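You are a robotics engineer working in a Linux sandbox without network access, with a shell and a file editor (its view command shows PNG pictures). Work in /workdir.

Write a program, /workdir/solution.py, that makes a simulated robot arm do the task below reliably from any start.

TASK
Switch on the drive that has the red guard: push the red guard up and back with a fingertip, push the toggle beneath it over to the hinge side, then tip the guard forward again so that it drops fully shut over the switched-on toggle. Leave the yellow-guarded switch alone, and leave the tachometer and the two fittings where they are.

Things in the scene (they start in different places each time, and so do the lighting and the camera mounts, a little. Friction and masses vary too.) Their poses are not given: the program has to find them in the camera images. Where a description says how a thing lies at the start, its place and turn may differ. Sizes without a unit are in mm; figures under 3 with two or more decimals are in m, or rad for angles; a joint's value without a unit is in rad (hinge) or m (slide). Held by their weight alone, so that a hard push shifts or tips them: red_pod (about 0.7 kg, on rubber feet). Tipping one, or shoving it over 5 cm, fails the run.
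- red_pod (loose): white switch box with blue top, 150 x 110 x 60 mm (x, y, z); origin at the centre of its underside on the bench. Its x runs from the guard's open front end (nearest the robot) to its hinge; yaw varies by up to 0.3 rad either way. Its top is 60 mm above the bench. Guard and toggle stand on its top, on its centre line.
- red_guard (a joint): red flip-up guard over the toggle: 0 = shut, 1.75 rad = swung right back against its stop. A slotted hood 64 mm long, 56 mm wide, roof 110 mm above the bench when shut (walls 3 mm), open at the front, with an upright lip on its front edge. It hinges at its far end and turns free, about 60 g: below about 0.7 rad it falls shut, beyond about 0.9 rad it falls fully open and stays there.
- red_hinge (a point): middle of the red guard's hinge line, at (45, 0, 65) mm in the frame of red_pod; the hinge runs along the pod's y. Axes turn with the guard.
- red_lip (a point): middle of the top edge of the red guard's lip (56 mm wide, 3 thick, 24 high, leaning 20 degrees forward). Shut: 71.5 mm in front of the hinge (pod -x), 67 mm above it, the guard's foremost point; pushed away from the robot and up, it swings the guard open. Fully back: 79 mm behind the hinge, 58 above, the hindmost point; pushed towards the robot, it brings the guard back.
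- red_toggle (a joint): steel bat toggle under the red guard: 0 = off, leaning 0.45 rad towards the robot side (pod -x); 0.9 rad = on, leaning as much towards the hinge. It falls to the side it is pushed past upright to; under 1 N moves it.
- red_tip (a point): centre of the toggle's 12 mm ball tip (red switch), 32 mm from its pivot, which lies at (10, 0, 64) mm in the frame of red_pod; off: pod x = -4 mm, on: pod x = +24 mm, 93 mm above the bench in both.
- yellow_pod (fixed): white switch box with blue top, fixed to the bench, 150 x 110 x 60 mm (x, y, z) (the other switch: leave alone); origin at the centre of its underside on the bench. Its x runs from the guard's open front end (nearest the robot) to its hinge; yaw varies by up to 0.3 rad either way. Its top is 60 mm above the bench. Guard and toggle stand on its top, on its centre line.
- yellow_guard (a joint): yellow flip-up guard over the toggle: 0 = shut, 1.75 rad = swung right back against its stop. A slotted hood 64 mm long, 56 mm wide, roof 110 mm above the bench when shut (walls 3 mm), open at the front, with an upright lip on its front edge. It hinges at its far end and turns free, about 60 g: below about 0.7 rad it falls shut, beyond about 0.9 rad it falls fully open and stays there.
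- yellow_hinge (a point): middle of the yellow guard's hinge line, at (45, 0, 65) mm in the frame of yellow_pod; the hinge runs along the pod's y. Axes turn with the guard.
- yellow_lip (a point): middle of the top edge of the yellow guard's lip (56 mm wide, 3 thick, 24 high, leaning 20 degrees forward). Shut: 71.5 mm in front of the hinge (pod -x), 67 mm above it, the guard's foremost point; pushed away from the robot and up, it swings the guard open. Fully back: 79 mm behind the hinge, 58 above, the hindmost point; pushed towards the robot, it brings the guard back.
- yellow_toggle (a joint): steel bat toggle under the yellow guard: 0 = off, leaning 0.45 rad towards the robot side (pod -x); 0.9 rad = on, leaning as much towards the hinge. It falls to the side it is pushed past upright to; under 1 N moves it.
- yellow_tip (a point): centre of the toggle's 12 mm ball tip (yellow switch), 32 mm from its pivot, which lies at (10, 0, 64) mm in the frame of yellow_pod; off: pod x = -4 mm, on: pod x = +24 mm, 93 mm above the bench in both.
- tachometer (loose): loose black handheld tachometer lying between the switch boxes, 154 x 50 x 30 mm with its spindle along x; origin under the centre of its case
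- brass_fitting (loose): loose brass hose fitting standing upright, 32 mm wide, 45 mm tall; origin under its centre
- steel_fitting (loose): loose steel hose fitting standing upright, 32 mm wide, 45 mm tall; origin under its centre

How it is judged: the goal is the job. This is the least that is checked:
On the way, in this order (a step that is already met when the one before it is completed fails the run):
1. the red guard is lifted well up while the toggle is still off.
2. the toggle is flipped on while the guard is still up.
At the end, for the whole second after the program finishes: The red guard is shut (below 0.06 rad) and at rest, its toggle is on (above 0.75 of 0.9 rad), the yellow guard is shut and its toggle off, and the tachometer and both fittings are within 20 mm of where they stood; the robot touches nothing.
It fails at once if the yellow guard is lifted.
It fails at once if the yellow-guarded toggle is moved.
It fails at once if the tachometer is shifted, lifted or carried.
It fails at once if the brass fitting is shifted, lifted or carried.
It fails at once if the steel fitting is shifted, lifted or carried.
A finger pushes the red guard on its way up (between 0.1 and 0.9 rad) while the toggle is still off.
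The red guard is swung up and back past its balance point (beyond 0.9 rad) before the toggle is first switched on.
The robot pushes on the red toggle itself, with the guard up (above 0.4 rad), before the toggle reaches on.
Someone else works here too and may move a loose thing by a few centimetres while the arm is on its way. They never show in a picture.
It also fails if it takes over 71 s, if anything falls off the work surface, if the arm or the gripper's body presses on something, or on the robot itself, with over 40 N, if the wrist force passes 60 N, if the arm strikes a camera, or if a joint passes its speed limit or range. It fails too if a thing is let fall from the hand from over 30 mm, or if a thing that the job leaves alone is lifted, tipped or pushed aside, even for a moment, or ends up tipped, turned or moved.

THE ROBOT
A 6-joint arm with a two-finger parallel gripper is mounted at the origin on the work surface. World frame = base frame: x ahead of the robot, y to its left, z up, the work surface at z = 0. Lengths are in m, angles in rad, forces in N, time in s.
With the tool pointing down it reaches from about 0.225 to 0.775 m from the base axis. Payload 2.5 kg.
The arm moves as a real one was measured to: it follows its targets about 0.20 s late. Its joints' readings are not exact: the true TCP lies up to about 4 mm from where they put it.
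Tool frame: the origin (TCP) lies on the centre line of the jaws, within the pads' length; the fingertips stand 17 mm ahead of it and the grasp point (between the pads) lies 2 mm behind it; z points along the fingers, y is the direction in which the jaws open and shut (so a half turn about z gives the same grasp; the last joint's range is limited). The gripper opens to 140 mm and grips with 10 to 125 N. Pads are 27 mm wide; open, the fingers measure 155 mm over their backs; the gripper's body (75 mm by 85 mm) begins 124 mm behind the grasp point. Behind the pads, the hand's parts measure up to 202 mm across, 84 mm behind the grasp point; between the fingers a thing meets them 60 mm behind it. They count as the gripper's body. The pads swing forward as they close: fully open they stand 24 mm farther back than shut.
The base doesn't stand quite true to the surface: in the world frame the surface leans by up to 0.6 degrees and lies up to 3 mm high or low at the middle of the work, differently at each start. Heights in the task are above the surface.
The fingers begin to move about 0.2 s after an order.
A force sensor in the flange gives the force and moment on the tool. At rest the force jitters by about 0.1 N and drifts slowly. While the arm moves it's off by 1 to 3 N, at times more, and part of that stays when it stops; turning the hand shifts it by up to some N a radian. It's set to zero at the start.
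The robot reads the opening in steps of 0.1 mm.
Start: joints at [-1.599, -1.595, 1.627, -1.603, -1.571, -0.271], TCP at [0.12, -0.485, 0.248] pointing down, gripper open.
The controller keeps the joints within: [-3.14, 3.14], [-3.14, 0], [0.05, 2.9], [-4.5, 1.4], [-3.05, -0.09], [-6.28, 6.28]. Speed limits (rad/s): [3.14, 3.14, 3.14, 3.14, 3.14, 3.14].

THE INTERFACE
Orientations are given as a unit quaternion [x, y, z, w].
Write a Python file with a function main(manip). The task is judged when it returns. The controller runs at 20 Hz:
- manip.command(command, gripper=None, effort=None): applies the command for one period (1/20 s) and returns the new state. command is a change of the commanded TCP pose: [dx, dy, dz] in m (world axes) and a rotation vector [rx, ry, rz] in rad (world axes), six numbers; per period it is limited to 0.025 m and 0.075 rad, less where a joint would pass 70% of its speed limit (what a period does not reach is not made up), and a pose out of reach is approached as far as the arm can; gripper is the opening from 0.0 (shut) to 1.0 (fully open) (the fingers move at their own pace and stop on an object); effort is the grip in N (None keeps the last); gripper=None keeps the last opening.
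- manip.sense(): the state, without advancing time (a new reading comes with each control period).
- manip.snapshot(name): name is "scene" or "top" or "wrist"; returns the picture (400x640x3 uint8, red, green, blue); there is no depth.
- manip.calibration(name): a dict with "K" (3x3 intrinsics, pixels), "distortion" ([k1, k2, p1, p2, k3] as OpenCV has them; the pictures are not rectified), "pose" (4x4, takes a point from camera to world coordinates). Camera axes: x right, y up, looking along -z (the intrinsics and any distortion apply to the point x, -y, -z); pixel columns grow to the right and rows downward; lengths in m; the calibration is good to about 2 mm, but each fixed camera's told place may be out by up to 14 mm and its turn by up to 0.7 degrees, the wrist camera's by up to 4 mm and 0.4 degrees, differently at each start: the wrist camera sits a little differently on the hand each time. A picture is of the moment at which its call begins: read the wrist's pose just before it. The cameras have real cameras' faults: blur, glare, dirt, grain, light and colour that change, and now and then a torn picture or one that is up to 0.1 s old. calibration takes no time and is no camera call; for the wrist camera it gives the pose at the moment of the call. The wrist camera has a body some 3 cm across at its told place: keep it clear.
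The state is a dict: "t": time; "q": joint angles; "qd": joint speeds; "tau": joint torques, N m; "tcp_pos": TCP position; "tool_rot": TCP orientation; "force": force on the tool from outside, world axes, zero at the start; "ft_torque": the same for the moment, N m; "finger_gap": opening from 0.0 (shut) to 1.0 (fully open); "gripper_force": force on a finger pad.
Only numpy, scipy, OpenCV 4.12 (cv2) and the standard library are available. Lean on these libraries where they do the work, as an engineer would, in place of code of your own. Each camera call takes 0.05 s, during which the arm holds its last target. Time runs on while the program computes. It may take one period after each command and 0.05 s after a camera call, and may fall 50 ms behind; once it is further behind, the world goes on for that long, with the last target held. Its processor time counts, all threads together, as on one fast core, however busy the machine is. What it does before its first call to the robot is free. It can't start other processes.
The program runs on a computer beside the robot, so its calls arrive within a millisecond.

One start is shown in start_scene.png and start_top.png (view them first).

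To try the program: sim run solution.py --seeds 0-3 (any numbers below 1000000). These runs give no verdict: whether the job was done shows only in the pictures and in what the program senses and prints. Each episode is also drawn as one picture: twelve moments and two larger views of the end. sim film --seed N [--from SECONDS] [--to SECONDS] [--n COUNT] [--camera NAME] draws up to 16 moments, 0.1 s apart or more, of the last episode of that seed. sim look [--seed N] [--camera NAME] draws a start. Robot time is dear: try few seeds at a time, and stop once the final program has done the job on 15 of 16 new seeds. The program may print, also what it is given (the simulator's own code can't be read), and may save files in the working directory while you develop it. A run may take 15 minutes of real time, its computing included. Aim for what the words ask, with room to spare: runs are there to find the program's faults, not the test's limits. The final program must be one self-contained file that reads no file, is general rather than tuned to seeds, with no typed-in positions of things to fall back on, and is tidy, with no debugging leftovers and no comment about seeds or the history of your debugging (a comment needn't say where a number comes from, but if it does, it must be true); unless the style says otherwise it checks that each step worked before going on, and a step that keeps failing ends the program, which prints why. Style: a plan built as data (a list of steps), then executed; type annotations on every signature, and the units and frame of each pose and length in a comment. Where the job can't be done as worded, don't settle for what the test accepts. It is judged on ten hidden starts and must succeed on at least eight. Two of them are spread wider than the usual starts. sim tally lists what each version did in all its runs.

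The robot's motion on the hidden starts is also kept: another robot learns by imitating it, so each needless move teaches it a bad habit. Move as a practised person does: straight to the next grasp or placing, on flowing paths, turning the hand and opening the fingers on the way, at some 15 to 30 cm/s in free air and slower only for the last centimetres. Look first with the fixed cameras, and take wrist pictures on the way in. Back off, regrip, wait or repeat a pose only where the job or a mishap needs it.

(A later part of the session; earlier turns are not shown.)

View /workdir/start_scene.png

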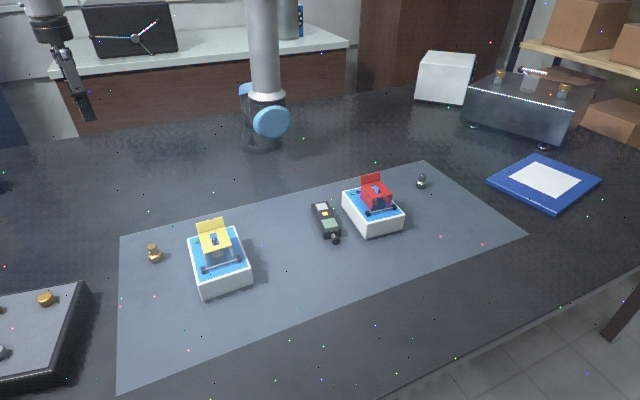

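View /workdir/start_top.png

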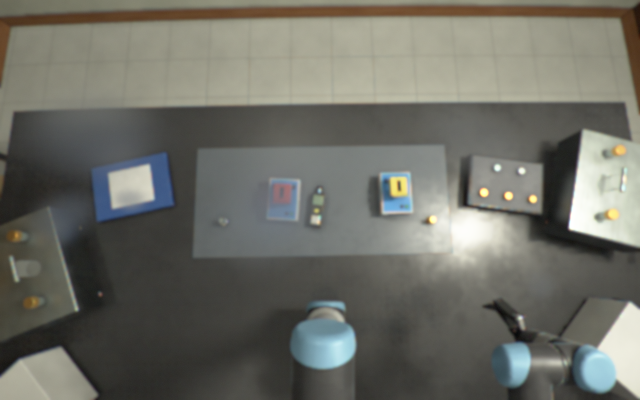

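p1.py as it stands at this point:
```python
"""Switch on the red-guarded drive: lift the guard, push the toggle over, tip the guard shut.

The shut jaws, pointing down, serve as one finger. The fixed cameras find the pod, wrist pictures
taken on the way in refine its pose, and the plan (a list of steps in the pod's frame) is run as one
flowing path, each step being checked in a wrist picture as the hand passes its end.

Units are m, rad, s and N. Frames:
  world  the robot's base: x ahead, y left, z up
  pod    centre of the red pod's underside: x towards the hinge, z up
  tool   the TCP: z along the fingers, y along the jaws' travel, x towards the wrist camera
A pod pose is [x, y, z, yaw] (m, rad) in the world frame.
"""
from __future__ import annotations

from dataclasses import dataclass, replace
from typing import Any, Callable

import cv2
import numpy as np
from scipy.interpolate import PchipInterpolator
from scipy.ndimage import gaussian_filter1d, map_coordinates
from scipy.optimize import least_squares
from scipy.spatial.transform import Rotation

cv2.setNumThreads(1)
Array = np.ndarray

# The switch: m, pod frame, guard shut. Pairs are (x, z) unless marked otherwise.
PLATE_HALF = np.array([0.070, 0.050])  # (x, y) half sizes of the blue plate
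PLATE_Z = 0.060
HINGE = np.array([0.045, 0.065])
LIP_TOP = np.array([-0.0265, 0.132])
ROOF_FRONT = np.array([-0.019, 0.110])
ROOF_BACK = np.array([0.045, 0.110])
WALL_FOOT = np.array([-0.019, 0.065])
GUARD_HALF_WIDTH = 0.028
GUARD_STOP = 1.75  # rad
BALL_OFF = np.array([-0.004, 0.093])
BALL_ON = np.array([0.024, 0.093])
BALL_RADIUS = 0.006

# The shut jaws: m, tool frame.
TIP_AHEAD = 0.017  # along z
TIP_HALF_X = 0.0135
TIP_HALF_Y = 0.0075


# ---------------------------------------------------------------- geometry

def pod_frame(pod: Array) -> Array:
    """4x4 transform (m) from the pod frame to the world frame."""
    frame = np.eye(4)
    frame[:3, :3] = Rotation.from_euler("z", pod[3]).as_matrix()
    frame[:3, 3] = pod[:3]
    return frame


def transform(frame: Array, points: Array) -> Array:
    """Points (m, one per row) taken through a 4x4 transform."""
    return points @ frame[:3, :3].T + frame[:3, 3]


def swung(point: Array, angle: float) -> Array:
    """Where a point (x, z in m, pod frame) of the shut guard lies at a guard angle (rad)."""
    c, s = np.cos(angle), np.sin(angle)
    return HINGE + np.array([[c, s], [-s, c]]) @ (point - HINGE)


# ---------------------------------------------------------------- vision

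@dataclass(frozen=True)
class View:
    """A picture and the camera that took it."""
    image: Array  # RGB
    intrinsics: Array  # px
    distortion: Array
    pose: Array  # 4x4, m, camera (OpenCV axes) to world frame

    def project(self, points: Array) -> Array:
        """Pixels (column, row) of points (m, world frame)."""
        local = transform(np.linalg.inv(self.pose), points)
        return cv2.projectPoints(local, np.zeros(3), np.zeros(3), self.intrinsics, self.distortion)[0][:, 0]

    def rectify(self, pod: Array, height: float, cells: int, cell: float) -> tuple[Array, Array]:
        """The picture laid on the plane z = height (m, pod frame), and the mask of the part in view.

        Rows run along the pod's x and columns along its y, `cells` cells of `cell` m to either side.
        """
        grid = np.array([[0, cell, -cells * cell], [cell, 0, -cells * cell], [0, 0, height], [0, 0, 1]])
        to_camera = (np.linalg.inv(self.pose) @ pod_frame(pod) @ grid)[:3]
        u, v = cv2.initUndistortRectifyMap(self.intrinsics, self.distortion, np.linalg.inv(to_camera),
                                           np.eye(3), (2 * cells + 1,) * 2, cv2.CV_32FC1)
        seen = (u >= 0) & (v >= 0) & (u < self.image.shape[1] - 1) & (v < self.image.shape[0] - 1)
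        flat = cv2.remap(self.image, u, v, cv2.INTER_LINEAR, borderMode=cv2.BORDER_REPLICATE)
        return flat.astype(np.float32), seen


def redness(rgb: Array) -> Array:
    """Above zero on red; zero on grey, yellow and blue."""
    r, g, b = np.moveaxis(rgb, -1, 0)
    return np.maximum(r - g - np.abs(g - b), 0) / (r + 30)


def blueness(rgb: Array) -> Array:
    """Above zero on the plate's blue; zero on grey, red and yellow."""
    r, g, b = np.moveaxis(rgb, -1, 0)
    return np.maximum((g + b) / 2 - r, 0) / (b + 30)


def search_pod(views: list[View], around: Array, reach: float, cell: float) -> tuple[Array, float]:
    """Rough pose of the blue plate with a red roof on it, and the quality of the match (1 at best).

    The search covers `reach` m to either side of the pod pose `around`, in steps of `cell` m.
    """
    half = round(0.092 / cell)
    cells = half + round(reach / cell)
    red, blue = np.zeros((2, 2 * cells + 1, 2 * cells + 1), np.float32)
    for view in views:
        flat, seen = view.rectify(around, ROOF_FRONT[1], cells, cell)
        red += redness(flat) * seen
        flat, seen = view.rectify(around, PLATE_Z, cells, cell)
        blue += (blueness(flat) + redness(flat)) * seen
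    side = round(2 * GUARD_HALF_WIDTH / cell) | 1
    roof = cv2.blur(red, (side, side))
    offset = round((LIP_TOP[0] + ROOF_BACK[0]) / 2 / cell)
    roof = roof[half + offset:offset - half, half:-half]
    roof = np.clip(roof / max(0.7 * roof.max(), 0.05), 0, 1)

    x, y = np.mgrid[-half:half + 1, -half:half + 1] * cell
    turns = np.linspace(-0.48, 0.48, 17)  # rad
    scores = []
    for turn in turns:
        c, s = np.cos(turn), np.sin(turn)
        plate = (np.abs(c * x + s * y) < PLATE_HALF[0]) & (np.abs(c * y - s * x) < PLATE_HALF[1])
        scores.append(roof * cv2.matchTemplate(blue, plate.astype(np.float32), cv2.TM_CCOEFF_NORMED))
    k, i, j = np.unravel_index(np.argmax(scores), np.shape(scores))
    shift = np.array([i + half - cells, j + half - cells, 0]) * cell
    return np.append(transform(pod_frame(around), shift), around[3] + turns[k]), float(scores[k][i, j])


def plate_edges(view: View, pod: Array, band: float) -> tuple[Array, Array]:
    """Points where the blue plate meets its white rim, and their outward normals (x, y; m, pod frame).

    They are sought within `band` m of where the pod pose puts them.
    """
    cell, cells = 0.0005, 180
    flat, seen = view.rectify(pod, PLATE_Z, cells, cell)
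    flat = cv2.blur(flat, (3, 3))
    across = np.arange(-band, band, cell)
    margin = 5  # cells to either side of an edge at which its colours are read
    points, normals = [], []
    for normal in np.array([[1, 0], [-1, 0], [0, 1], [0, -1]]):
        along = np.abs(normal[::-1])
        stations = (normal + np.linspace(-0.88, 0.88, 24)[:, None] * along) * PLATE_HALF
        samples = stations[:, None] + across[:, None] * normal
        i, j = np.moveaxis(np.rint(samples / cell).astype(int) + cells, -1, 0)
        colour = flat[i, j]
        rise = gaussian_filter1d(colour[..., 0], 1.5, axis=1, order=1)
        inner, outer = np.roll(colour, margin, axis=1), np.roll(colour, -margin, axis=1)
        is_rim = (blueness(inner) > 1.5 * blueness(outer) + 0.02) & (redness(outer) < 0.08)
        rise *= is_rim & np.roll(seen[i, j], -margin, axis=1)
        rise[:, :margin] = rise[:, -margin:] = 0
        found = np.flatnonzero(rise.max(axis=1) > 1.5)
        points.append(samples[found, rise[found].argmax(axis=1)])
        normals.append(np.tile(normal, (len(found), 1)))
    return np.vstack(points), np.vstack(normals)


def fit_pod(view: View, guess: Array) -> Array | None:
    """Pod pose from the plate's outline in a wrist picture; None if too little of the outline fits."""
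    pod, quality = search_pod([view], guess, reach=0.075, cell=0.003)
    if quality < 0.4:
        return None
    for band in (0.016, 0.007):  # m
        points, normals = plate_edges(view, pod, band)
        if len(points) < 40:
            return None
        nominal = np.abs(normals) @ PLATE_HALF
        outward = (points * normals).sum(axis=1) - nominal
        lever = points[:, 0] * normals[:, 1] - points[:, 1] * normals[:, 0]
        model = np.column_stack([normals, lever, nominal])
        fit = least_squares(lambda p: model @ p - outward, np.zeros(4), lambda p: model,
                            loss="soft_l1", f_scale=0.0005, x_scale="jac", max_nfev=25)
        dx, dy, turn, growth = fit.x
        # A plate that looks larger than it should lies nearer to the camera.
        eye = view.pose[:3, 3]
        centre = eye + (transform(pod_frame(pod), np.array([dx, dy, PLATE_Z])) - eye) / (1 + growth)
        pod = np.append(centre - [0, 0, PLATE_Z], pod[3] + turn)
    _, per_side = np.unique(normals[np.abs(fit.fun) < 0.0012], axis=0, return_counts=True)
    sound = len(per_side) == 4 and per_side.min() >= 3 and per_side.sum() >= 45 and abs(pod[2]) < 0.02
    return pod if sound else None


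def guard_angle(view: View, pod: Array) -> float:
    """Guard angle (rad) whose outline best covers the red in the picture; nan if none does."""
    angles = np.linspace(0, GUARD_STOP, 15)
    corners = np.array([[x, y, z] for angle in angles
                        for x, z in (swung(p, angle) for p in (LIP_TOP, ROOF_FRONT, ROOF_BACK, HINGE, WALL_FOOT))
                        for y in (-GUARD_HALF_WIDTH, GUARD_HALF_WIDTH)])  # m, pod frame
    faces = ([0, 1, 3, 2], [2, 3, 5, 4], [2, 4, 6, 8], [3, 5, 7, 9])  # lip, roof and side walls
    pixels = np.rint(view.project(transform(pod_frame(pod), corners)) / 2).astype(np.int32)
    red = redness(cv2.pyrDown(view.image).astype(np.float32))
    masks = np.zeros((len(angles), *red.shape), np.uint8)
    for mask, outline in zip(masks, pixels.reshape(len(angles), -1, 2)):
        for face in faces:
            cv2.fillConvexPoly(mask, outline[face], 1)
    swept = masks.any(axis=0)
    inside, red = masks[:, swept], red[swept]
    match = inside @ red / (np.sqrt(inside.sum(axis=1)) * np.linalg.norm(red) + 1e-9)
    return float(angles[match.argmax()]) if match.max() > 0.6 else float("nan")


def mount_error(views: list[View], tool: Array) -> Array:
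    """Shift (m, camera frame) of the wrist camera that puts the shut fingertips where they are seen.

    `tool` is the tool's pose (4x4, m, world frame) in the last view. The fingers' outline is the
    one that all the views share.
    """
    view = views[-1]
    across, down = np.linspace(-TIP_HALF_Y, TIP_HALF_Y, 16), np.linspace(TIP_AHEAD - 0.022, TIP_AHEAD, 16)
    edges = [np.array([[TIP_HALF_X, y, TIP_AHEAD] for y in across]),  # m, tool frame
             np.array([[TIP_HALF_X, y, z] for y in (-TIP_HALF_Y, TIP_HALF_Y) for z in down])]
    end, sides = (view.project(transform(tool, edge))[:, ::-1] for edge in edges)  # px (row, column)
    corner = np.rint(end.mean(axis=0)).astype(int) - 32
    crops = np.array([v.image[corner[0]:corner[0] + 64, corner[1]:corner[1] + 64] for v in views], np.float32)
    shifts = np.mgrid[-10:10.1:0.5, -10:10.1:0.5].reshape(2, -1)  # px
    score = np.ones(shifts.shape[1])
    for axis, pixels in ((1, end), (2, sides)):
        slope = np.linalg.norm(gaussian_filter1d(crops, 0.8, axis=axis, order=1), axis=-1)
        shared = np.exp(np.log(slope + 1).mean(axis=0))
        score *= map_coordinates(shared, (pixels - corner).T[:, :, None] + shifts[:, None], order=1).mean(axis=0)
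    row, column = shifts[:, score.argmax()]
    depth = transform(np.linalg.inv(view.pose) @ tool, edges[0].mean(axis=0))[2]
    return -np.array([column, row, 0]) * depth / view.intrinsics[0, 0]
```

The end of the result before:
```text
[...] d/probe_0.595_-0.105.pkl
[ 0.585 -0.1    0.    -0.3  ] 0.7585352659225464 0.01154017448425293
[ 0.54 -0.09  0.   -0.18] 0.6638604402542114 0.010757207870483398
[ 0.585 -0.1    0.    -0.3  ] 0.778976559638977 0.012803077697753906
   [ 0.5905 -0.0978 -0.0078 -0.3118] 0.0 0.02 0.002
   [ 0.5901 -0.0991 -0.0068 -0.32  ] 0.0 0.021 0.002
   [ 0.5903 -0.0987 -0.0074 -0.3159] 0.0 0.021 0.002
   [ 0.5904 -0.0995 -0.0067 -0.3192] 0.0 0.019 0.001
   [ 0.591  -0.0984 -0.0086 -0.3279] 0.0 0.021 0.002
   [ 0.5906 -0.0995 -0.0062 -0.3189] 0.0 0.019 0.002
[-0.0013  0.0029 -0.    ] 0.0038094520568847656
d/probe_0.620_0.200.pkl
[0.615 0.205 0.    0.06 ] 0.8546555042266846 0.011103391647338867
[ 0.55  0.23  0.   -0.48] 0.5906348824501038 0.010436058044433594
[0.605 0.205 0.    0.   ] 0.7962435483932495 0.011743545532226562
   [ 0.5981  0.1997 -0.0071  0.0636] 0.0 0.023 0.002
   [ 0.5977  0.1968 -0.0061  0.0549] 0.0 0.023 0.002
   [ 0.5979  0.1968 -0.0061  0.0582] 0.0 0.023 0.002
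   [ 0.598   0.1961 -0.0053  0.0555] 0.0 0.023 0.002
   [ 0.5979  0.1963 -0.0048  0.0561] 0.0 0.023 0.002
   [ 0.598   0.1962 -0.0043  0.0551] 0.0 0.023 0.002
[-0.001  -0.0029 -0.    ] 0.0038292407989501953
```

```bash
cd /workdir; sed -i 's/np.array(\[0.070, 0.050\])/np.array([0.069, 0.049])/; s/max(0.7 \* roof.max(), 0.05)/max(0.85 * roof.max(), 0.05)/' p1.py
cat > p2.py <<'E'


# ---------------------------------------------------------------- the plan

FREE, NEAR, TOUCH = 0.28, 0.16, 0.07  # m/s: in free air, around the switch, pushing


@dataclass(frozen=True)
class Waypoint:
    """A place for the middle of the fingertips (m, pod frame) and the speed on the way to it (m/s)."""
    x: float
    y: float
    z: float
    speed: float


@dataclass(frozen=True)
class Step:
    """A stretch of the path and the check that it did its work."""
    name: str
    path: list[Waypoint]
    check: Callable[[Robot], bool]  # takes a picture as the hand passes the path's end
    complaint: str  # what a failed check means
    way_back: list[Waypoint] | None = None  # leads to another try; None if the step is not repeated
    tracks_pod: bool = False  # wrist pictures update the pod's pose along this path


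def front(x: float, z: float, speed: float) -> Waypoint:
    """The fingertips' edge on the hinge side at (x, z) (m, pod frame)."""
    return Waypoint(x - TIP_HALF_X, 0.0, z, speed)


def rear(x: float, z: float, speed: float) -> Waypoint:
    """The fingertips' edge on the robot's side at (x, z) (m, pod frame)."""
    return Waypoint(x + TIP_HALF_X, 0.0, z, speed)


def build_plan(start: Array, pod: Array) -> list[Step]:
    """The job as a list of steps, for fingertips that begin at `start` (m, world frame)."""
    # The way in bows away from the base and stays above both guards until it is near the centre line.
    to_world = pod_frame(pod)
    to_pod = np.linalg.inv(to_world)
    entry = np.array([-0.085, 0.045 * np.sign(transform(to_pod, start)[1]), 0.180])  # m, pod frame
    bow = (start + transform(to_world, entry)) / 2 + [0, 0, 0.015]  # m, world frame
    bow[:2] *= max(1.0, 0.40 / np.linalg.norm(bow[:2]))
    before_lip = front(-0.040, 0.113, NEAR)

    # The fingertips ride on the guard's own arcs, so that they hardly rub on it.
    lifted_at = np.array([-0.022, 0.113])  # m, pod frame: low on the lip
    lift = [front(-0.028, 0.114, TOUCH)] + [front(*swung(lifted_at, a), TOUCH) for a in (0.3, 0.6, 0.9, 1.15)]
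    overlap = np.array([0.0, 0.015])  # m: the fingertips reach this far below the lip's edge
    tip_back = [rear(*(swung(LIP_TOP, a) - overlap), TOUCH) for a in np.linspace(GUARD_STOP, 0.45, 6)]

    return [
        Step("approach the red guard",
             [Waypoint(*transform(to_pod, bow), FREE), Waypoint(*entry, FREE), front(-0.056, 0.140, NEAR), before_lip],
             Robot.pod_is_located, "the wrist camera gives no steady pose for the red pod", tracks_pod=True),
        Step("lift the guard",
             [*lift, front(0.005, 0.126, NEAR)],
             Robot.guard_is_open, "the guard is not seen standing open",
             way_back=[front(-0.042, 0.126, NEAR), before_lip]),
        Step("push the toggle",
             [front(-0.018, 0.110, NEAR), front(-0.022, 0.094, NEAR), front(-0.014, 0.085, TOUCH),
              front(0.012, 0.086, TOUCH), front(0.010, 0.110, NEAR)],
             Robot.toggle_is_on, "the toggle is not seen on the hinge side", way_back=[]),
        Step("tip the guard shut",
             [front(0.036, 0.143, FREE), front(0.090, 0.148, FREE), rear(0.128, 0.139, FREE), rear(0.137, 0.120, NEAR),
              rear(0.132, 0.108, TOUCH), *tip_back, front(-0.025, 0.165, NEAR), front(-0.050, 0.175, NEAR)],
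             Robot.job_is_done, "the guard is not seen shut over a switched-on toggle",
             way_back=[front(0.0, 0.175, NEAR)]),
    ]


# ---------------------------------------------------------------- motion

PERIOD = 0.05  # s
ARM_LAG = 0.20  # s
ACCELERATION = 0.7  # m/s^2
UPRIGHT_REACH = 0.775  # m from the base axis; farther out, the hand leans
WRIST_TO_TIP = 0.34  # m
FORCE_LIMIT = 20.0  # N
PICTURE_INTERVAL = 0.25  # s
SIGHT_RANGE = 0.24  # m from fingertips to pod, measured level
TRIES = 3


class Failure(Exception):
    """The job cannot go on; the message says why."""


def time_path(start: Array, waypoints: list[Waypoint]) -> tuple[PchipInterpolator, Array]:
    """A smooth rest-to-rest path (s to m, pod frame) from `start`, and the time (s) at each waypoint."""
    knots = np.array([start, *([w.x, w.y, w.z] for w in waypoints)])
    chord = np.append(0, np.cumsum(np.linalg.norm(np.diff(knots, axis=0), axis=1) + 1e-6))
    along = np.linspace(0, chord[-1], round(chord[-1] / 0.001) + 3)
    points = PchipInterpolator(chord, knots)(along)
    moves = np.diff(points, axis=0)
    lengths = np.linalg.norm(moves, axis=1) + 1e-9
    bend = np.linalg.norm(np.diff(moves / lengths[:, None], axis=0), axis=1) / lengths[1:]  # 1/m
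    speed = np.zeros(len(along))
    speed[1:-1] = np.minimum(np.array([w.speed for w in waypoints])[np.searchsorted(chord[1:], along[1:-1])],
                             np.sqrt(ACCELERATION / (bend + 1e-9)))
    for i, length in enumerate(lengths):
        speed[i + 1] = min(speed[i + 1], (speed[i] ** 2 + 2 * ACCELERATION * length) ** 0.5)
    for i, length in reversed(list(enumerate(lengths))):
        speed[i] = min(speed[i], (speed[i + 1] ** 2 + 2 * ACCELERATION * length) ** 0.5)
    times = np.append(0, np.cumsum(2 * lengths / (speed[1:] + speed[:-1])))
    return PchipInterpolator(times, points), np.interp(chord[1:], along, times)


def tool_pose(state: dict[str, Any]) -> Array:
    """4x4 transform (m) from the tool frame to the world frame."""
    pose = np.eye(4)
    pose[:3, :3] = Rotation.from_quat(state["tool_rot"]).as_matrix()
    pose[:3, 3] = state["tcp_pos"]
    return pose


def pod_distance(a: Array, b: Array) -> float:
    """How far (m) two pod poses lie apart on the bench, their turn counted at 0.1 m from the centre."""
    return float(np.linalg.norm((a - b) * [1, 1, 0, 0.1]))


class Robot:
    """The arm, its cameras and what they have shown of the red pod."""

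    def __init__(self, manip: Any) -> None:
        self.manip = manip
        state = manip.sense()
        self.position = np.array(state["tcp_pos"])  # commanded TCP, m, world frame
        self.rotation = Rotation.from_quat(state["tool_rot"])  # commanded, tool to world frame
        self.mount = np.zeros(3)  # correction of the wrist camera's place, m, camera frame
        self.finger_views: list[View] = []
        self.fixes: list[Array] = []  # pod poses from single wrist pictures
        self.pod = self.find_pod()  # best known pod pose
        self.aim = self.pod.copy()  # pod pose that the path hangs on; glides towards self.pod

    def now(self) -> float:
        """Time (s)."""
        return float(self.manip.sense()["t"])

    def fingertips(self) -> Array:
        """Commanded middle of the fingertips (m, world frame)."""
        return self.position + self.rotation.apply([0, 0, TIP_AHEAD])

    def look(self, camera: str) -> View:
        """A picture, with the camera's told pose."""
        told = self.manip.calibration(camera)
        image = cv2.medianBlur(self.manip.snapshot(camera), 3)
        return View(image, told["K"], told["distortion"], told["pose"] @ np.diag([1.0, -1.0, -1.0, 1.0]))

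    def find_pod(self) -> Array:
        """Rough pod pose from the fixed cameras, anywhere within reach ahead of the robot."""
        middle_of_reach = np.array([0.5, 0.0, 0.0, 0.0])  # m, rad, world frame
        for _ in range(TRIES):
            pod, quality = search_pod([self.look("top"), self.look("scene")], middle_of_reach, 0.42, 0.005)
            if quality > 0.4:
                return pod
        raise Failure("the fixed cameras show no pod with a red guard")

    def observe(self) -> tuple[View, Array | None]:
        """A wrist picture with its corrected camera, and the pod pose fitted in it, if any."""
        state = self.manip.sense()
        view = self.look("wrist")
        if state["finger_gap"] < 0.005 and len(self.finger_views) < 6:
            self.finger_views.append(view)
            self.mount = mount_error(self.finger_views, tool_pose(state))
        pose = view.pose.copy()
        pose[:3, 3] = transform(view.pose, self.mount)
        view = replace(view, pose=pose)
        return view, fit_pod(view, self.pod)

    def pod_is_located(self) -> bool:
        """Take a fix, and adopt it if one of the two before bears it out (a picture may be stale)."""
        _, fix = self.observe()
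        if fix is None:
            return False
        self.fixes.append(fix)
        agreeing = [f for f in self.fixes[-3:] if pod_distance(f, fix) < 0.004]
        if len(agreeing) > 1:
            self.pod = np.mean(agreeing, axis=0)
        return len(agreeing) > 1 and pod_distance(self.pod, self.aim) < 0.005

    def guard_is_open(self) -> bool:
        """Whether the guard is seen well past its balance point."""
        view, fix = self.observe()
        return guard_angle(view, self.pod if fix is None else fix) > 1.3

    def toggle_is_on(self) -> bool:
        view, fix = self.observe()
        return True

    def job_is_done(self) -> bool:
        view, fix = self.observe()
        return guard_angle(view, self.pod if fix is None else fix) < 0.06

    def drive(self, tip: Array, yaw: float) -> None:
        """For one period, send the shut fingertips to `tip` (m) with the hand at `yaw` (rad); world frame."""
        lean = np.arcsin(np.clip((np.linalg.norm(tip[:2]) - UPRIGHT_REACH) / WRIST_TO_TIP, 0, 0.35))
        rotation = Rotation.from_euler("ZYX", [yaw, -lean, np.pi])
        position = tip - rotation.apply([0, 0, TIP_AHEAD])
        shift, turn = position - self.position, (rotation * self.rotation.inv()).as_rotvec()
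        shift /= max(1.0, np.linalg.norm(shift) / 0.020)  # within the controller's limits per period
        turn /= max(1.0, np.linalg.norm(turn) / 0.070)
        state = self.manip.command([*shift, *turn], gripper=0.0, effort=20.0)
        self.position = self.position + shift
        self.rotation = Rotation.from_rotvec(turn) * self.rotation

    def hold(self, seconds: float) -> None:
        """Keep the last target."""
        for _ in range(round(seconds / PERIOD)):
            self.manip.command([0.0] * 6)

    def run(self, steps: list[Step]) -> int:
        """Move through the steps without stopping until a check fails; the number of steps passed."""
        start = transform(np.linalg.inv(pod_frame(self.aim)), self.fingertips())  # m, pod frame
        path, times = time_path(start, [w for step in steps for w in step.path])
        ends = times[np.cumsum([len(step.path) for step in steps]) - 1]  # s
        extra_yaw = self.rotation.as_euler("ZYX")[0] - self.aim[3]  # rad, turned out during the first step
        began = pictured = self.now()
        for passed, (step, end) in enumerate(zip(steps, ends)):
            while (t := self.now() - began + PERIOD) < end + ARM_LAG:
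                self.aim += np.clip(0.3 * (self.pod - self.aim), [-0.008] * 3 + [-0.03], [0.008] * 3 + [0.03])
                turned = min(t / (0.75 * ends[0]), 1.0)
                tip = transform(pod_frame(self.aim), path(min(t, times[-1])))  # m, world frame
                self.drive(tip, self.aim[3] + extra_yaw * (1 - turned ** 2 * (3 - 2 * turned)))
                in_sight = np.linalg.norm(tip[:2] - self.pod[:2]) < SIGHT_RANGE
                if step.tracks_pod and in_sight and self.now() - pictured > PICTURE_INTERVAL - PERIOD / 2:
                    pictured = self.now()
                    self.pod_is_located()
            if not step.check(self):
                return passed
        return len(steps)

    def confirm(self, step: Step) -> bool:
        """Repeat a step's check with the hand at rest."""
        for _ in range(4):
            self.hold(2 * PERIOD)
            if step.check(self):
                return True
        return False


def execute(robot: Robot, plan: list[Step]) -> None:
    """Run the plan, trying a failed step again until it has had its tries."""
    failures = dict.fromkeys((step.name for step in plan), 0)
    done, steps = 0, plan
    while steps:
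        done += robot.run(steps)
        if done == len(plan):
            return
        step = plan[done]
        if robot.confirm(step):
            done += 1
            steps = plan[done:]
            continue
        failures[step.name] += 1
        if step.way_back is None or failures[step.name] == TRIES:
            raise Failure(f"could not {step.name}: {step.complaint}")
        print(f"Trying again to {step.name}: {step.complaint}")
        steps = [replace(step, path=step.way_back + step.path), *plan[done + 1:]]


def main(manip: Any) -> None:
    """Find the red pod, build the plan and execute it."""
    try:
        robot = Robot(manip)
        execute(robot, build_plan(robot.fingertips(), robot.pod))
        print("Done: the toggle is on and the red guard is shut.")
    except Failure as failure:
        print(f"Stopped: {failure}")
E
cat > wrap.py <<'E'


_main=main
def main(manip):
    import pickle
    np.set_printoptions(precision=4,suppress=True)
    log=dict(pics=[],st=[],obs=[],checks=[])
    class M:
        def sense(s): return manip.sense()
        def calibration(s,n): return manip.calibration(n)
        def snapshot(s,n):
            c=manip.calibration(n); st=manip.sense(); im=manip.snapshot(n); log['pics'].append((n,c,st,im)); return im
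        def command(s,c,**k):
            st=manip.command(c,**k); log['st'].append((np.array(c),st)); return st
    ob=Robot.observe
    def observe(self):
        v,f=ob(self); log['obs'].append((len(log['pics'])-1,v.pose,f,self.pod.copy(),self.mount.copy())); return v,f
    Robot.observe=observe
    fp=Robot.find_pod
    def find_pod(self):
        p=fp(self); log['coarse']=p; return p
    Robot.find_pod=find_pod
    for n in ('pod_is_located','guard_is_open','toggle_is_on','job_is_done','confirm'):
        def mk(n,f):
            def g(self,*a):
                r=f(self,*a); log['checks'].append((n,len(log['pics'])-1,bool(r))); return r
            return g
        if hasattr(Robot,n): setattr(Robot,n,mk(n,getattr(Robot,n)))
    _main(M())
    name='d/run_%.3f_%.3f.pkl'%tuple(log['coarse'][:2])
    print(name,' '.join(f"{c[0][0]}{int(c[2])}" for c in log['checks']))
    pickle.dump(log,open(name,'wb'))
E
cat > show.py <<'E'
import sys,pickle
from solution import *
np.set_printoptions(precision=4,suppress=True,linewidth=200)
L=pickle.load(open(sys.argv[1],'rb'));print(L['coarse'])
pod=L['obs'][-1][3];inv=np.linalg.inv(pod_frame(pod))
for i,pose,f,p,m in L['obs']:
    n,c,s,im=L['pics'][i];print(i,round(s['t'],2),'gap %.2f'%s['finger_gap'],transform(inv@tool_pose(s),np.array([.0135,0,.017])),f,m[:2])
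I=[e[3][...,::-1] for e in L['pics'][-6:]]
cv2.imwrite('d/m.png',np.vstack([np.hstack(I[i:i+2]) for i in (0,2,4)]))
if len(sys.argv)>2:
  cmd=L['pics'][0][2]['tcp_pos'].copy();last=None
  for c,s in L['st']:
    cmd+=c[:3];v=0 if last is None else np.linalg.norm(s['tcp_pos']-last['tcp_pos'])/(s['t']-last['t']);last=s
    print('%.2f'%s['t'],np.round(1e3*(transform(inv,cmd)+[.0135,0,-.017])),np.round(1e3*transform(inv@tool_pose(s),np.array([.0135,0,.017]))),'%.2f'%v,np.round(s['force'],1))
E
cat p1.py p2.py > solution.py; cat solution.py wrap.py > dev.py; sim run dev.py --seeds 3; python3 show.py $(ls -t d/run_*|head -1) v
```

View /workdir/d/m.png

```text
seed 3: ran (11.25 s)
  peaks (forces smoothed over 0.04 s; joint_speed as a share of its limit): {'wrist_N': 9.33, 'joint_speed': 0.23}
  printed:
    Done: the toggle is on and the red guard is shut.
    d/run_0.430_-0.155.pkl p0 p0 p0 p0 p1 p1 p1 g1 t1 j1
seed 3 drawn, picture: /workdir/pics/film_6_3.png
1 run
[ 0.43  -0.155  0.     0.   ]
2 1.1 gap 0.00 [-0.1668 -0.2278  0.2224] None [-0.    -0.001]
3 1.35 gap 0.00 [-0.1283 -0.1715  0.2143] [ 0.4243 -0.1484 -0.004  -0.0847] [-0.    -0.001]
4 1.6 gap 0.00 [-0.089  -0.1126  0.2003] [ 0.4242 -0.1493 -0.0023 -0.0842] [-0.    -0.001]
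5 1.85 gap 0.00 [-0.0658 -0.0571  0.1806] [ 0.4258 -0.1434 -0.0047 -0.1025] [-0.    -0.001]
6 2.1 gap 0.00 [-0.0609 -0.0164  0.1574] [ 0.4244 -0.1504 -0.0014 -0.0944] [-0.     -0.0006]
7 2.35 gap 0.00 [-0.052  -0.0012  0.1296] [ 0.4247 -0.1512 -0.0005 -0.0979] [ 0.0003 -0.0006]
8 2.55 gap 0.00 [-0.0413  0.0005  0.1151] [ 0.4251 -0.1514 -0.0001 -0.0994] [ 0.0003 -0.0006]
9 4.65 gap -0.00 [ 0.0068 -0.0003  0.1262] None [ 0.0003 -0.0006]
10 5.85 gap 0.00 [ 0.0111 -0.      0.1068] None [ 0.0003 -0.0006]
11 9.9 gap -0.00 [-0.0471 -0.0001  0.174 ] [ 0.4243 -0.1513 -0.0008 -0.0973] [ 0.0003 -0.0006]
0.15 [-257. -362.  232.] [-266. -375.  232.] 0.00 [ 0.  -0.1 -0.1]
0.20 [-255. -359.  232.] [-266. -375.  232.] 0.00 [-0.1 -0.3  0.3]
0.25 [-253. -356.  232.] [-266. -375.  232.] 0.01 [-0.7 -0.1 -0.1]
0.30 [-250. -351.  232.] [-265. -374.  232.] 0.02 [-0.7 -0.4 -0.6]
0.35 [-245. -344.  232.] [-264. -372.  232.] 0.05 [-0.8 -1.1 -1.2]
0.40 [-240. -336.  231.] [-262. -369.  232.] 0.07 [-0.9 -1.  -0.7]
0.45 [-234. -326.  231.] [-259. -364.  232.] 0.10 [-1.3 -1.4 -0.8]
0.50 [-227. -315.  231.] [-255. -359.  232.] 0.13 [-1.7 -2.4 -0.1]
0.55 [-219. -303.  230.] [-250. -352.  231.] 0.17 [-0.7 -0.8  0.4]
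0.60 [-212. -292.  229.] [-244. -343.  231.] 0.20 [-1.3 -0.1  0.2]
0.65 [-204. -280.  228.] [-237. -333.  231.] 0.23 [-0.5 -0.6  0.1]
0.70 [-197. -268.  227.] [-230. -323.  230.] 0.25 [-0.4  0.1 -0. ]
0.75 [-189. -256.  226.] [-223. -312.  230.] 0.26 [-0.8 -0.3  0.1]
0.80 [-182. -245.  225.] [-215. -300.  229.] 0.27 [-1.   0.3 -1.5]
0.85 [-174. -233.  224.] [-207. -289.  228.] 0.27 [-0.8  2.1 -1. ]
0.90 [-167. -221.  223.] [-199. -277.  227.] 0.28 [-0.5  1.2 -1.1]
0.95 [-159. -209.  221.] [-191. -264.  226.] 0.28 [-0.8  0.1 -0.6]
1.00 [-151. -198.  220.] [-183. -252.  225.] 0.28 [-1.3  0.4 -0.7]
1.05 [-144. -186.  218.] [-175. -240.  224.] 0.28 [-1.3  0.7 -1.8]
1.10 [-135. -175.  216.] [-167. -228.  222.] 0.28 [-0.6  0.3 -0.9]
1.20 [-124. -159.  213.] [-151. -204.  220.] 0.27 [-0.9  0.8 -0.9]
1.25 [-112. -143.  210.] [-145. -195.  218.] 0.23 [-2.7 -0.9  0.5]
1.30 [-103. -131.  207.] [-137. -184.  217.] 0.25 [-2.3 -1.2 -0.1]
1.35 [ -95. -119.  204.] [-128. -171.  214.] 0.29 [-2.2 -1.   1.4]
1.45 [ -85. -103.  199.] [-111. -147.  209.] 0.29 [ 0.3  0.5 -0.1]
1.50 [-75. -87. 193.] [-104. -137.  207.] 0.24 [-3.2 -0.6 -0.9]
1.55 [-68. -74. 188.] [ -97. -125.  204.] 0.27 [-2.  -2.2 -0.1]
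1.60 [-64. -65. 185.] [ -89. -113.  200.] 0.29 [-2.4 -1.3  1.7]
1.70 [-63. -47. 177.] [-76. -89. 193.] 0.28 [-0.7  0.9  0.8]
1.75 [-63. -37. 172.] [-71. -79. 189.] 0.22 [-1.  -1.7  1.1]
1.80 [-63. -29. 168.] [-68. -68. 185.] 0.23 [-1.2 -0.9 -0.2]
1.85 [-63. -21. 163.] [-66. -57. 181.] 0.23 [-1.7 -1.2  0.1]
1.95 [-61.  -8. 152.] [-64. -38. 172.] 0.21 [-1.5 -0.8 -0.4]
2.00 [-59.  -3. 146.] [-63. -31. 168.] 0.17 [-2.6 -0.3  1.3]
2.05 [-58.  -0. 141.] [-62. -23. 163.] 0.18 [-3.1  0.2  0.1]
2.10 [-56.   1. 136.] [-61. -16. 157.] 0.18 [-3.2  0.3  0.1]
2.20 [-50.   1. 123.] [-58.  -7. 147.] 0.15 [-2.3  1.2 -0.8]
2.25 [-47.   1. 117.] [-57.  -4. 142.] 0.11 [-2.2  0.7  1.2]
2.30 [-44.   1. 113.] [-54.  -2. 136.] 0.13 [-1.5  0.1  0.2]
2.35 [-41.   1. 112.] [-52.  -1. 130.] 0.14 [-1.8  0.9 -0.4]
2.45 [-35.   1. 112.] [-47.   0. 120.] 0.11 [-2.3 -0.2 -0.7]
2.50 [-31.   0. 113.] [-44.   0. 117.] 0.08 [-2.8 -0.2 -0.8]
2.55 [-28.   0. 113.] [-41.   0. 115.] 0.07 [-2.9 -0.  -0.2]
2.65 [-21.   0. 117.] [-35.   0. 114.] 0.07 [-1.9  0.3 -1.2]
2.70 [-18.   0. 119.] [-32.   0. 114.] 0.06 [-2.6  0.3 -1.7]
2.75 [-16.   0. 121.] [-28.   0. 115.] 0.07 [-3.5  0.4  0.1]
2.80 [-13.   0. 124.] [-25.   0. 116.] 0.07 [-8.1  0.4  4. ]
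2.85 [-10.   0. 126.] [-22.   0. 118.] 0.07 [-8.   0.9  5.3]
2.90 [ -8.   0. 128.] [-19.   0. 120.] 0.07 [-8.4  0.9  4.6]
2.95 [ -5.   0. 131.] [-16.  -0. 122.] 0.07 [-8.7  1.1  5.2]
3.00 [ -2.   0. 132.] [-13.  -0. 124.] 0.07 [-8.9  1.   6.1]
3.05 [  1.   0. 134.] [-10.  -0. 127.] 0.07 [-4.9  0.1  2. ]
3.10 [  4.   0. 136.] [ -7.  -0. 129.] 0.07 [-3.6 -0.1 -0.4]
3.15 [  7.   0. 138.] [ -4.  -0. 131.] 0.07 [-2.8  0.3 -0.7]
3.20 [ 10.   0. 140.] [ -2.  -0. 133.] 0.07 [-2.5  0.1 -0.8]
3.25 [ 13.   0. 141.] [  1.  -0. 134.] 0.07 [-2.4 -0.3 -1.1]
3.30 [ 16.   0. 142.] [  4.  -0. 136.] 0.07 [-2.3 -0.1 -0.8]
3.35 [ 20.   0. 143.] [  7.  -0. 138.] 0.07 [-2.7 -0.1 -1. ]
3.40 [ 23.   0. 144.] [ 11.  -0. 140.] 0.07 [-2.9 -0.2 -0.8]
3.45 [ 27.   0. 145.] [ 14.  -0. 141.] 0.07 [-3.   0.2 -0.6]
3.50 [ 30.   0. 146.] [ 17.  -0. 142.] 0.07 [-2.6 -0.3 -0.5]
3.55 [ 33.   0. 147.] [ 20.  -0. 143.] 0.07 [-3.1  0.9 -0.2]
3.60 [ 37.   0. 147.] [ 24.  -0. 144.] 0.07 [-2.9  0.3 -0.3]
3.65 [ 40.   0. 147.] [ 27.  -0. 145.] 0.07 [-2.4 -0.3 -0.2]
3.70 [ 44.   0. 147.] [ 31.  -0. 146.] 0.07 [-2.4  0.2 -0.6]
3.75 [ 47.   0. 147.] [ 34.  -0. 146.] 0.07 [-2.6  0.6 -0.2]
3.80 [ 51.   0. 147.] [ 37.  -0. 147.] 0.07 [-2.1  0.7 -0.5]
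3.85 [ 54.   0. 147.] [ 41.  -0. 147.] 0.07 [-2.9 -0.1 -0.4]
3.90 [ 58.   0. 146.] [ 44.  -0. 147.] 0.07 [-2.2  0.2 -0.1]
3.95 [ 61.   0. 146.] [ 48.  -0. 147.] 0.07 [-2.1  0.4 -0.2]
4.00 [ 61.   0. 146.] [ 51.  -0. 147.] 0.07 [-1.8 -0.3  0. ]
4.05 [ 60.   0. 145.] [ 54.  -0. 147.] 0.06 [-2.3 -0.2  0. ]
4.10 [ 57.   0. 144.] [ 57.  -0. 146.] 0.05 [-2.   0.   0.2]
4.15 [ 52.   0. 142.] [ 58.  -0. 146.] 0.02 [-1.4 -0.1 -0.2]
4.20 [ 45.   0. 140.] [ 57.  -0. 145.] 0.02 [-0.8  0.1 -0. ]
4.25 [ 38.   0. 138.] [ 55.  -0. 144.] 0.04 [-0.9 -0.1  0. ]
4.30 [ 30.   0. 135.] [ 52.  -0. 142.] 0.07 [-0.5 -0.   0.3]
4.35 [ 23.   0. 133.] [ 47.  -0. 141.] 0.10 [-1.2 -0.6 -0.4]
4.40 [ 15.   0. 130.] [ 41.  -0. 139.] 0.12 [-0.9 -0.1  0.2]
4.45 [  8.   0. 127.] [ 35.  -0. 137.] 0.14 [-1.9  0.   0.6]
4.50 [  0.   0. 124.] [ 28.  -0. 135.] 0.14 [-1.8  0.3 -0.1]
4.55 [ -7.   0. 120.] [ 21.  -0. 132.] 0.15 [-1.5  0.9  0.2]
4.60 [-13.   0. 116.] [ 14.  -0. 129.] 0.15 [-1.6  0.5  0.4]
4.65 [-17.   0. 112.] [  7.  -0. 126.] 0.15 [-1.8  0.3  0.2]
4.75 [-21.   0. 101.] [ -6.  -0. 119.] 0.14 [-2.1  0.3 -0.6]
4.80 [-22.   0.  96.] [-10.  -0. 116.] 0.11 [-2.   0.4 -0.2]
4.85 [-22.   0.  93.] [-13.  -0. 111.] 0.12 [-2.4  0.8 -0.9]
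4.90 [-20.   0.  89.] [-16.  -0. 106.] 0.12 [-2.8  0.6 -0.7]
4.95 [-18.   0.  87.] [-18.  -0. 101.] 0.10 [-3.4  0.3 -0.5]
5.00 [-15.   0.  85.] [-19.  -0.  97.] 0.09 [-2.5 -0.1 -0.8]
5.05 [-12.   0.  85.] [-19.  -0.  94.] 0.07 [-2.1 -0.2 -0.6]
5.10 [-8.  0. 85.] [-17.  -0.  91.] 0.06 [-2.4 -0.5 -0.3]
5.15 [-5.  0. 85.] [-16.  -0.  89.] 0.06 [-2.4  0.1 -0.5]
5.20 [-1.  0. 85.] [-13.  -0.  87.] 0.06 [-2.7  0.1 -0.6]
5.25 [ 2.  0. 85.] [-10.  -0.  87.] 0.06 [-2.3 -0.2  0.1]
5.30 [ 6.  0. 85.] [-7. -0. 86.] 0.06 [-2.9  0.2  0.1]
5.35 [ 9.  0. 86.] [-4. -0. 86.] 0.07 [-2.4  0.3  0.1]
5.40 [11.  0. 86.] [-1. -0. 86.] 0.07 [-2.6  0.3  0.3]
5.45 [12.  0. 86.] [ 2. -0. 86.] 0.07 [-1.9  0.   0.2]
5.50 [12.  0. 88.] [ 5. -0. 86.] 0.06 [-2.2 -0.1 -0.7]
5.55 [11.  0. 92.] [ 8. -0. 86.] 0.04 [-1.5 -0.1 -1.2]
5.60 [11.  0. 98.] [ 9.  0. 87.] 0.03 [-1.8  0.1 -1. ]
5.65 [ 10.   0. 105.] [10.  0. 89.] 0.04 [-1.6  0.3 -1.1]
5.70 [ 10.   0. 111.] [10.  0. 92.] 0.06 [-2.2  0.8 -1. ]
5.75 [ 11.   0. 117.] [10.  0. 96.] 0.09 [-1.6  0.4 -0.8]
5.80 [ 15.   0. 125.] [ 10.  -0. 101.] 0.10 [-2.3 -0.  -1.4]
5.85 [ 21.   0. 132.] [ 11.  -0. 107.] 0.11 [-2.8  0.1 -1.2]
5.95 [ 32.   0. 142.] [ 15.  -0. 119.] 0.13 [-1.9  0.1 -0.1]
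6.00 [ 38.   0. 143.] [ 18.  -0. 124.] 0.12 [-4.2  0.4 -1.5]
6.05 [ 44.   0. 145.] [ 23.  -0. 130.] 0.14 [-3.  -0.2  0.5]
6.10 [ 52.   0. 146.] [ 28.  -0. 135.] 0.14 [-2.3 -0.3  0. ]
6.15 [ 62.   0. 147.] [ 34.  -0. 138.] 0.14 [-3.  -0.2 -0.2]
6.20 [ 74.   0. 148.] [ 40.  -0. 141.] 0.14 [-3.4 -0.7 -0.1]
6.25 [ 88.   0. 148.] [ 48.  -0. 143.] 0.16 [-3.5  0.8  0.1]
6.30 [102.   0. 148.] [ 57.  -0. 145.] 0.19 [-3.6  0.5  0. ]
6.35 [115.   0. 147.] [ 68.  -0. 146.] 0.21 [-3.4  1.5 -0.8]
6.40 [126.   0. 146.] [ 79.  -1. 147.] 0.23 [-2.1  1.1 -1.1]
6.45 [136.   0. 144.] [ 91.  -1. 148.] 0.24 [-2.  -0.3 -0.1]
6.50 [144.   0. 143.] [103.  -1. 147.] 0.24 [-2.4  0.1  0.3]
6.55 [150.   0. 141.] [115.  -1. 146.] 0.23 [-2.3  0.3 -0.5]
6.60 [155.   0. 139.] [125.  -1. 145.] 0.20 [-1.3  0.1  1.2]
6.65 [157.   0. 137.] [134.  -0. 144.] 0.18 [-1.3  0.9 -0.5]
6.70 [160.   0. 133.] [141.  -0. 142.] 0.15 [-1.7  0.8 -0.3]
6.75 [163.   0. 127.] [147.  -0. 140.] 0.12 [-1.1  0.7  0.6]
6.80 [164.   0. 121.] [152.  -0. 138.] 0.11 [-1.8  0.  -0.1]
6.85 [164.   0. 118.] [156.  -0. 134.] 0.11 [-2.   0.2 -0.3]
6.90 [163.   0. 114.] [159.  -0. 130.] 0.10 [-1.5  0.2 -0.5]
6.95 [162.   0. 111.] [160.  -0. 125.] 0.09 [-1.8  0.3 -0.5]
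7.00 [160.   0. 108.] [161.  -0. 122.] 0.08 [-1.3 -0.1  0.2]
7.05 [158.   0. 108.] [162.  -0. 118.] 0.07 [-1.2  0.  -0.1]
7.10 [155.   0. 108.] [161.  -0. 115.] 0.06 [-1.3  0.1 -0.6]
7.15 [151.   0. 108.] [160.  -0. 112.] 0.05 [-0.8  0.2 -1.2]
7.20 [148.   0. 109.] [158.   0. 111.] 0.05 [-1.3  0.  -0.4]
7.25 [145.   0. 111.] [156.   0. 110.] 0.05 [-1.1 -0.  -0.6]
7.30 [143.   0. 114.] [153.   0. 110.] 0.05 [-1.6  0.  -1.1]
7.35 [141.   0. 117.] [150.   0. 110.] 0.06 [-1.9  0.1 -0.8]
7.40 [139.   0. 120.] [148.  -0. 112.] 0.05 [3.5 0.1 2.5]
7.45 [137.   0. 123.] [146.  -0. 114.] 0.06 [4.6 0.4 4.3]
7.50 [135.   0. 125.] [144.  -0. 116.] 0.06 [6.  0.1 4.9]
7.55 [132.   0. 128.] [142.  -0. 119.] 0.07 [4.9 0.  4.2]
7.60 [129.   0. 130.] [140.  -0. 121.] 0.07 [3.7 0.  4.7]
7.65 [126.   0. 132.] [137.  -0. 124.] 0.07 [3.2 0.  4.4]
7.70 [123.  -0. 134.] [135.  -0. 126.] 0.07 [ 2.9 -0.1  4.2]
7.75 [120.   0. 135.] [132.  -0. 128.] 0.07 [2.4 0.4 4. ]
7.80 [117.   0. 137.] [129.  -0. 130.] 0.07 [-0.3 -1.   1.3]
7.85 [114.   0. 139.] [126.  -0. 132.] 0.07 [-0.7 -0.8  1. ]
7.90 [111.   0. 140.] [123.  -0. 134.] 0.07 [-1.2 -0.4  1.2]
7.95 [108.   0. 141.] [120.  -0. 136.] 0.07 [-1.   0.2  0.8]
8.00 [104.   0. 143.] [117.  -0. 137.] 0.07 [-1.4  0.   0.2]
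8.05 [101.   0. 144.] [114.  -0. 139.] 0.07 [-0.9 -0.3  0.3]
8.10 [ 98.   0. 145.] [110.  -0. 140.] 0.07 [-1.  -0.1 -0. ]
8.15 [ 94.   0. 146.] [107.  -0. 141.] 0.07 [-1.1 -0.  -0.1]
8.20 [ 91.   0. 146.] [104.  -0. 143.] 0.07 [-1.8 -0.4 -0.4]
8.25 [ 87.   0. 147.] [101.  -0. 144.] 0.07 [-1.6  0.5 -0.4]
8.30 [ 84.   0. 147.] [ 97.  -0. 145.] 0.07 [-1.8  0.3  0.6]
8.35 [ 80.   0. 147.] [ 94.  -0. 145.] 0.07 [-1.   0.   0.1]
8.40 [ 77.   0. 147.] [ 90.  -0. 146.] 0.07 [-1.6 -0.9  0.2]
8.45 [ 73.   0. 147.] [ 87.  -0. 146.] 0.07 [-1.5 -0.1 -0.2]
8.50 [ 70.   0. 147.] [ 83.  -0. 147.] 0.07 [-1.4 -0.  -0.2]
8.55 [ 66.   0. 147.] [ 80.  -0. 147.] 0.07 [-1.1 -0.1 -0.5]
8.60 [ 63.   0. 147.] [ 76.  -0. 147.] 0.07 [-1.2  0.3 -0.1]
8.65 [ 59.   0. 147.] [ 73.  -0. 147.] 0.07 [-1.2  0.5  0.1]
8.70 [ 56.   0. 147.] [ 69.  -0. 147.] 0.07 [-1.5  0.2 -0.3]
8.75 [ 53.   0. 146.] [ 66.  -0. 147.] 0.07 [-1.7  0.4 -0.6]
8.80 [ 49.   0. 145.] [ 63.  -0. 147.] 0.07 [-1.9  0.2 -0.2]
8.85 [ 46.   0. 143.] [ 59.  -0. 147.] 0.07 [-1.7  0.1 -0.3]
8.90 [ 43.   0. 142.] [ 56.  -0. 146.] 0.07 [-1.5 -0.2 -0.6]
8.95 [ 39.   0. 142.] [ 52.  -0. 145.] 0.07 [-1.2  0.1 -0.1]
9.00 [ 36.   0. 141.] [ 49.  -0. 144.] 0.07 [-0.9 -0.4 -0.4]
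9.05 [ 30.   0. 142.] [ 46.  -0. 143.] 0.07 [-1.4  0.7 -0.9]
9.10 [ 24.   0. 143.] [ 42.  -0. 143.] 0.07 [-0.5  0.3 -0.6]
9.15 [ 16.   0. 146.] [ 38.  -0. 143.] 0.08 [-0.8 -0.2 -0.7]
9.20 [  9.   0. 149.] [ 33.  -0. 143.] 0.10 [-1.1  0.  -0.7]
9.25 [  1.   0. 152.] [ 27.  -0. 144.] 0.12 [-1.5  0.1 -0.4]
9.30 [ -6.   0. 156.] [ 20.  -0. 146.] 0.13 [-1.7 -0.3 -0.1]
9.35 [-13.   0. 160.] [ 14.  -0. 148.] 0.14 [-1.9  0.1 -0.7]
9.40 [-20.   0. 163.] [  7.  -0. 151.] 0.15 [-1.7 -0.1 -0.3]
9.45 [-28.   0. 166.] [  0.  -0. 154.] 0.15 [-2.2 -0.5 -0. ]
9.50 [-35.   0. 169.] [ -7.  -0. 157.] 0.16 [-0.9 -0.9  0.5]
9.55 [-41.   0. 171.] [-14.  -0. 160.] 0.16 [-1.7 -0.5 -0. ]
9.60 [-46.   0. 173.] [-21.  -0. 163.] 0.16 [-1.9 -0.2  0.2]
9.65 [-49.   0. 174.] [-28.  -0. 166.] 0.15 [-2.3 -0.2 -0.4]
9.70 [-50.   0. 175.] [-34.  -0. 169.] 0.13 [-2.4 -0.3 -0.1]
9.75 [-50.   0. 175.] [-39.  -0. 171.] 0.11 [-1.7  0.2  0.1]
9.80 [-50.   0. 175.] [-43.  -0. 172.] 0.08 [-2.4  0.3  0.1]
9.85 [-50.   0. 175.] [-45.  -0. 173.] 0.06 [-2.  -0.2 -0.2]
9.90 [-50.   0. 175.] [-47.  -0. 174.] 0.04 [-1.9 -0.2  0. ]
```

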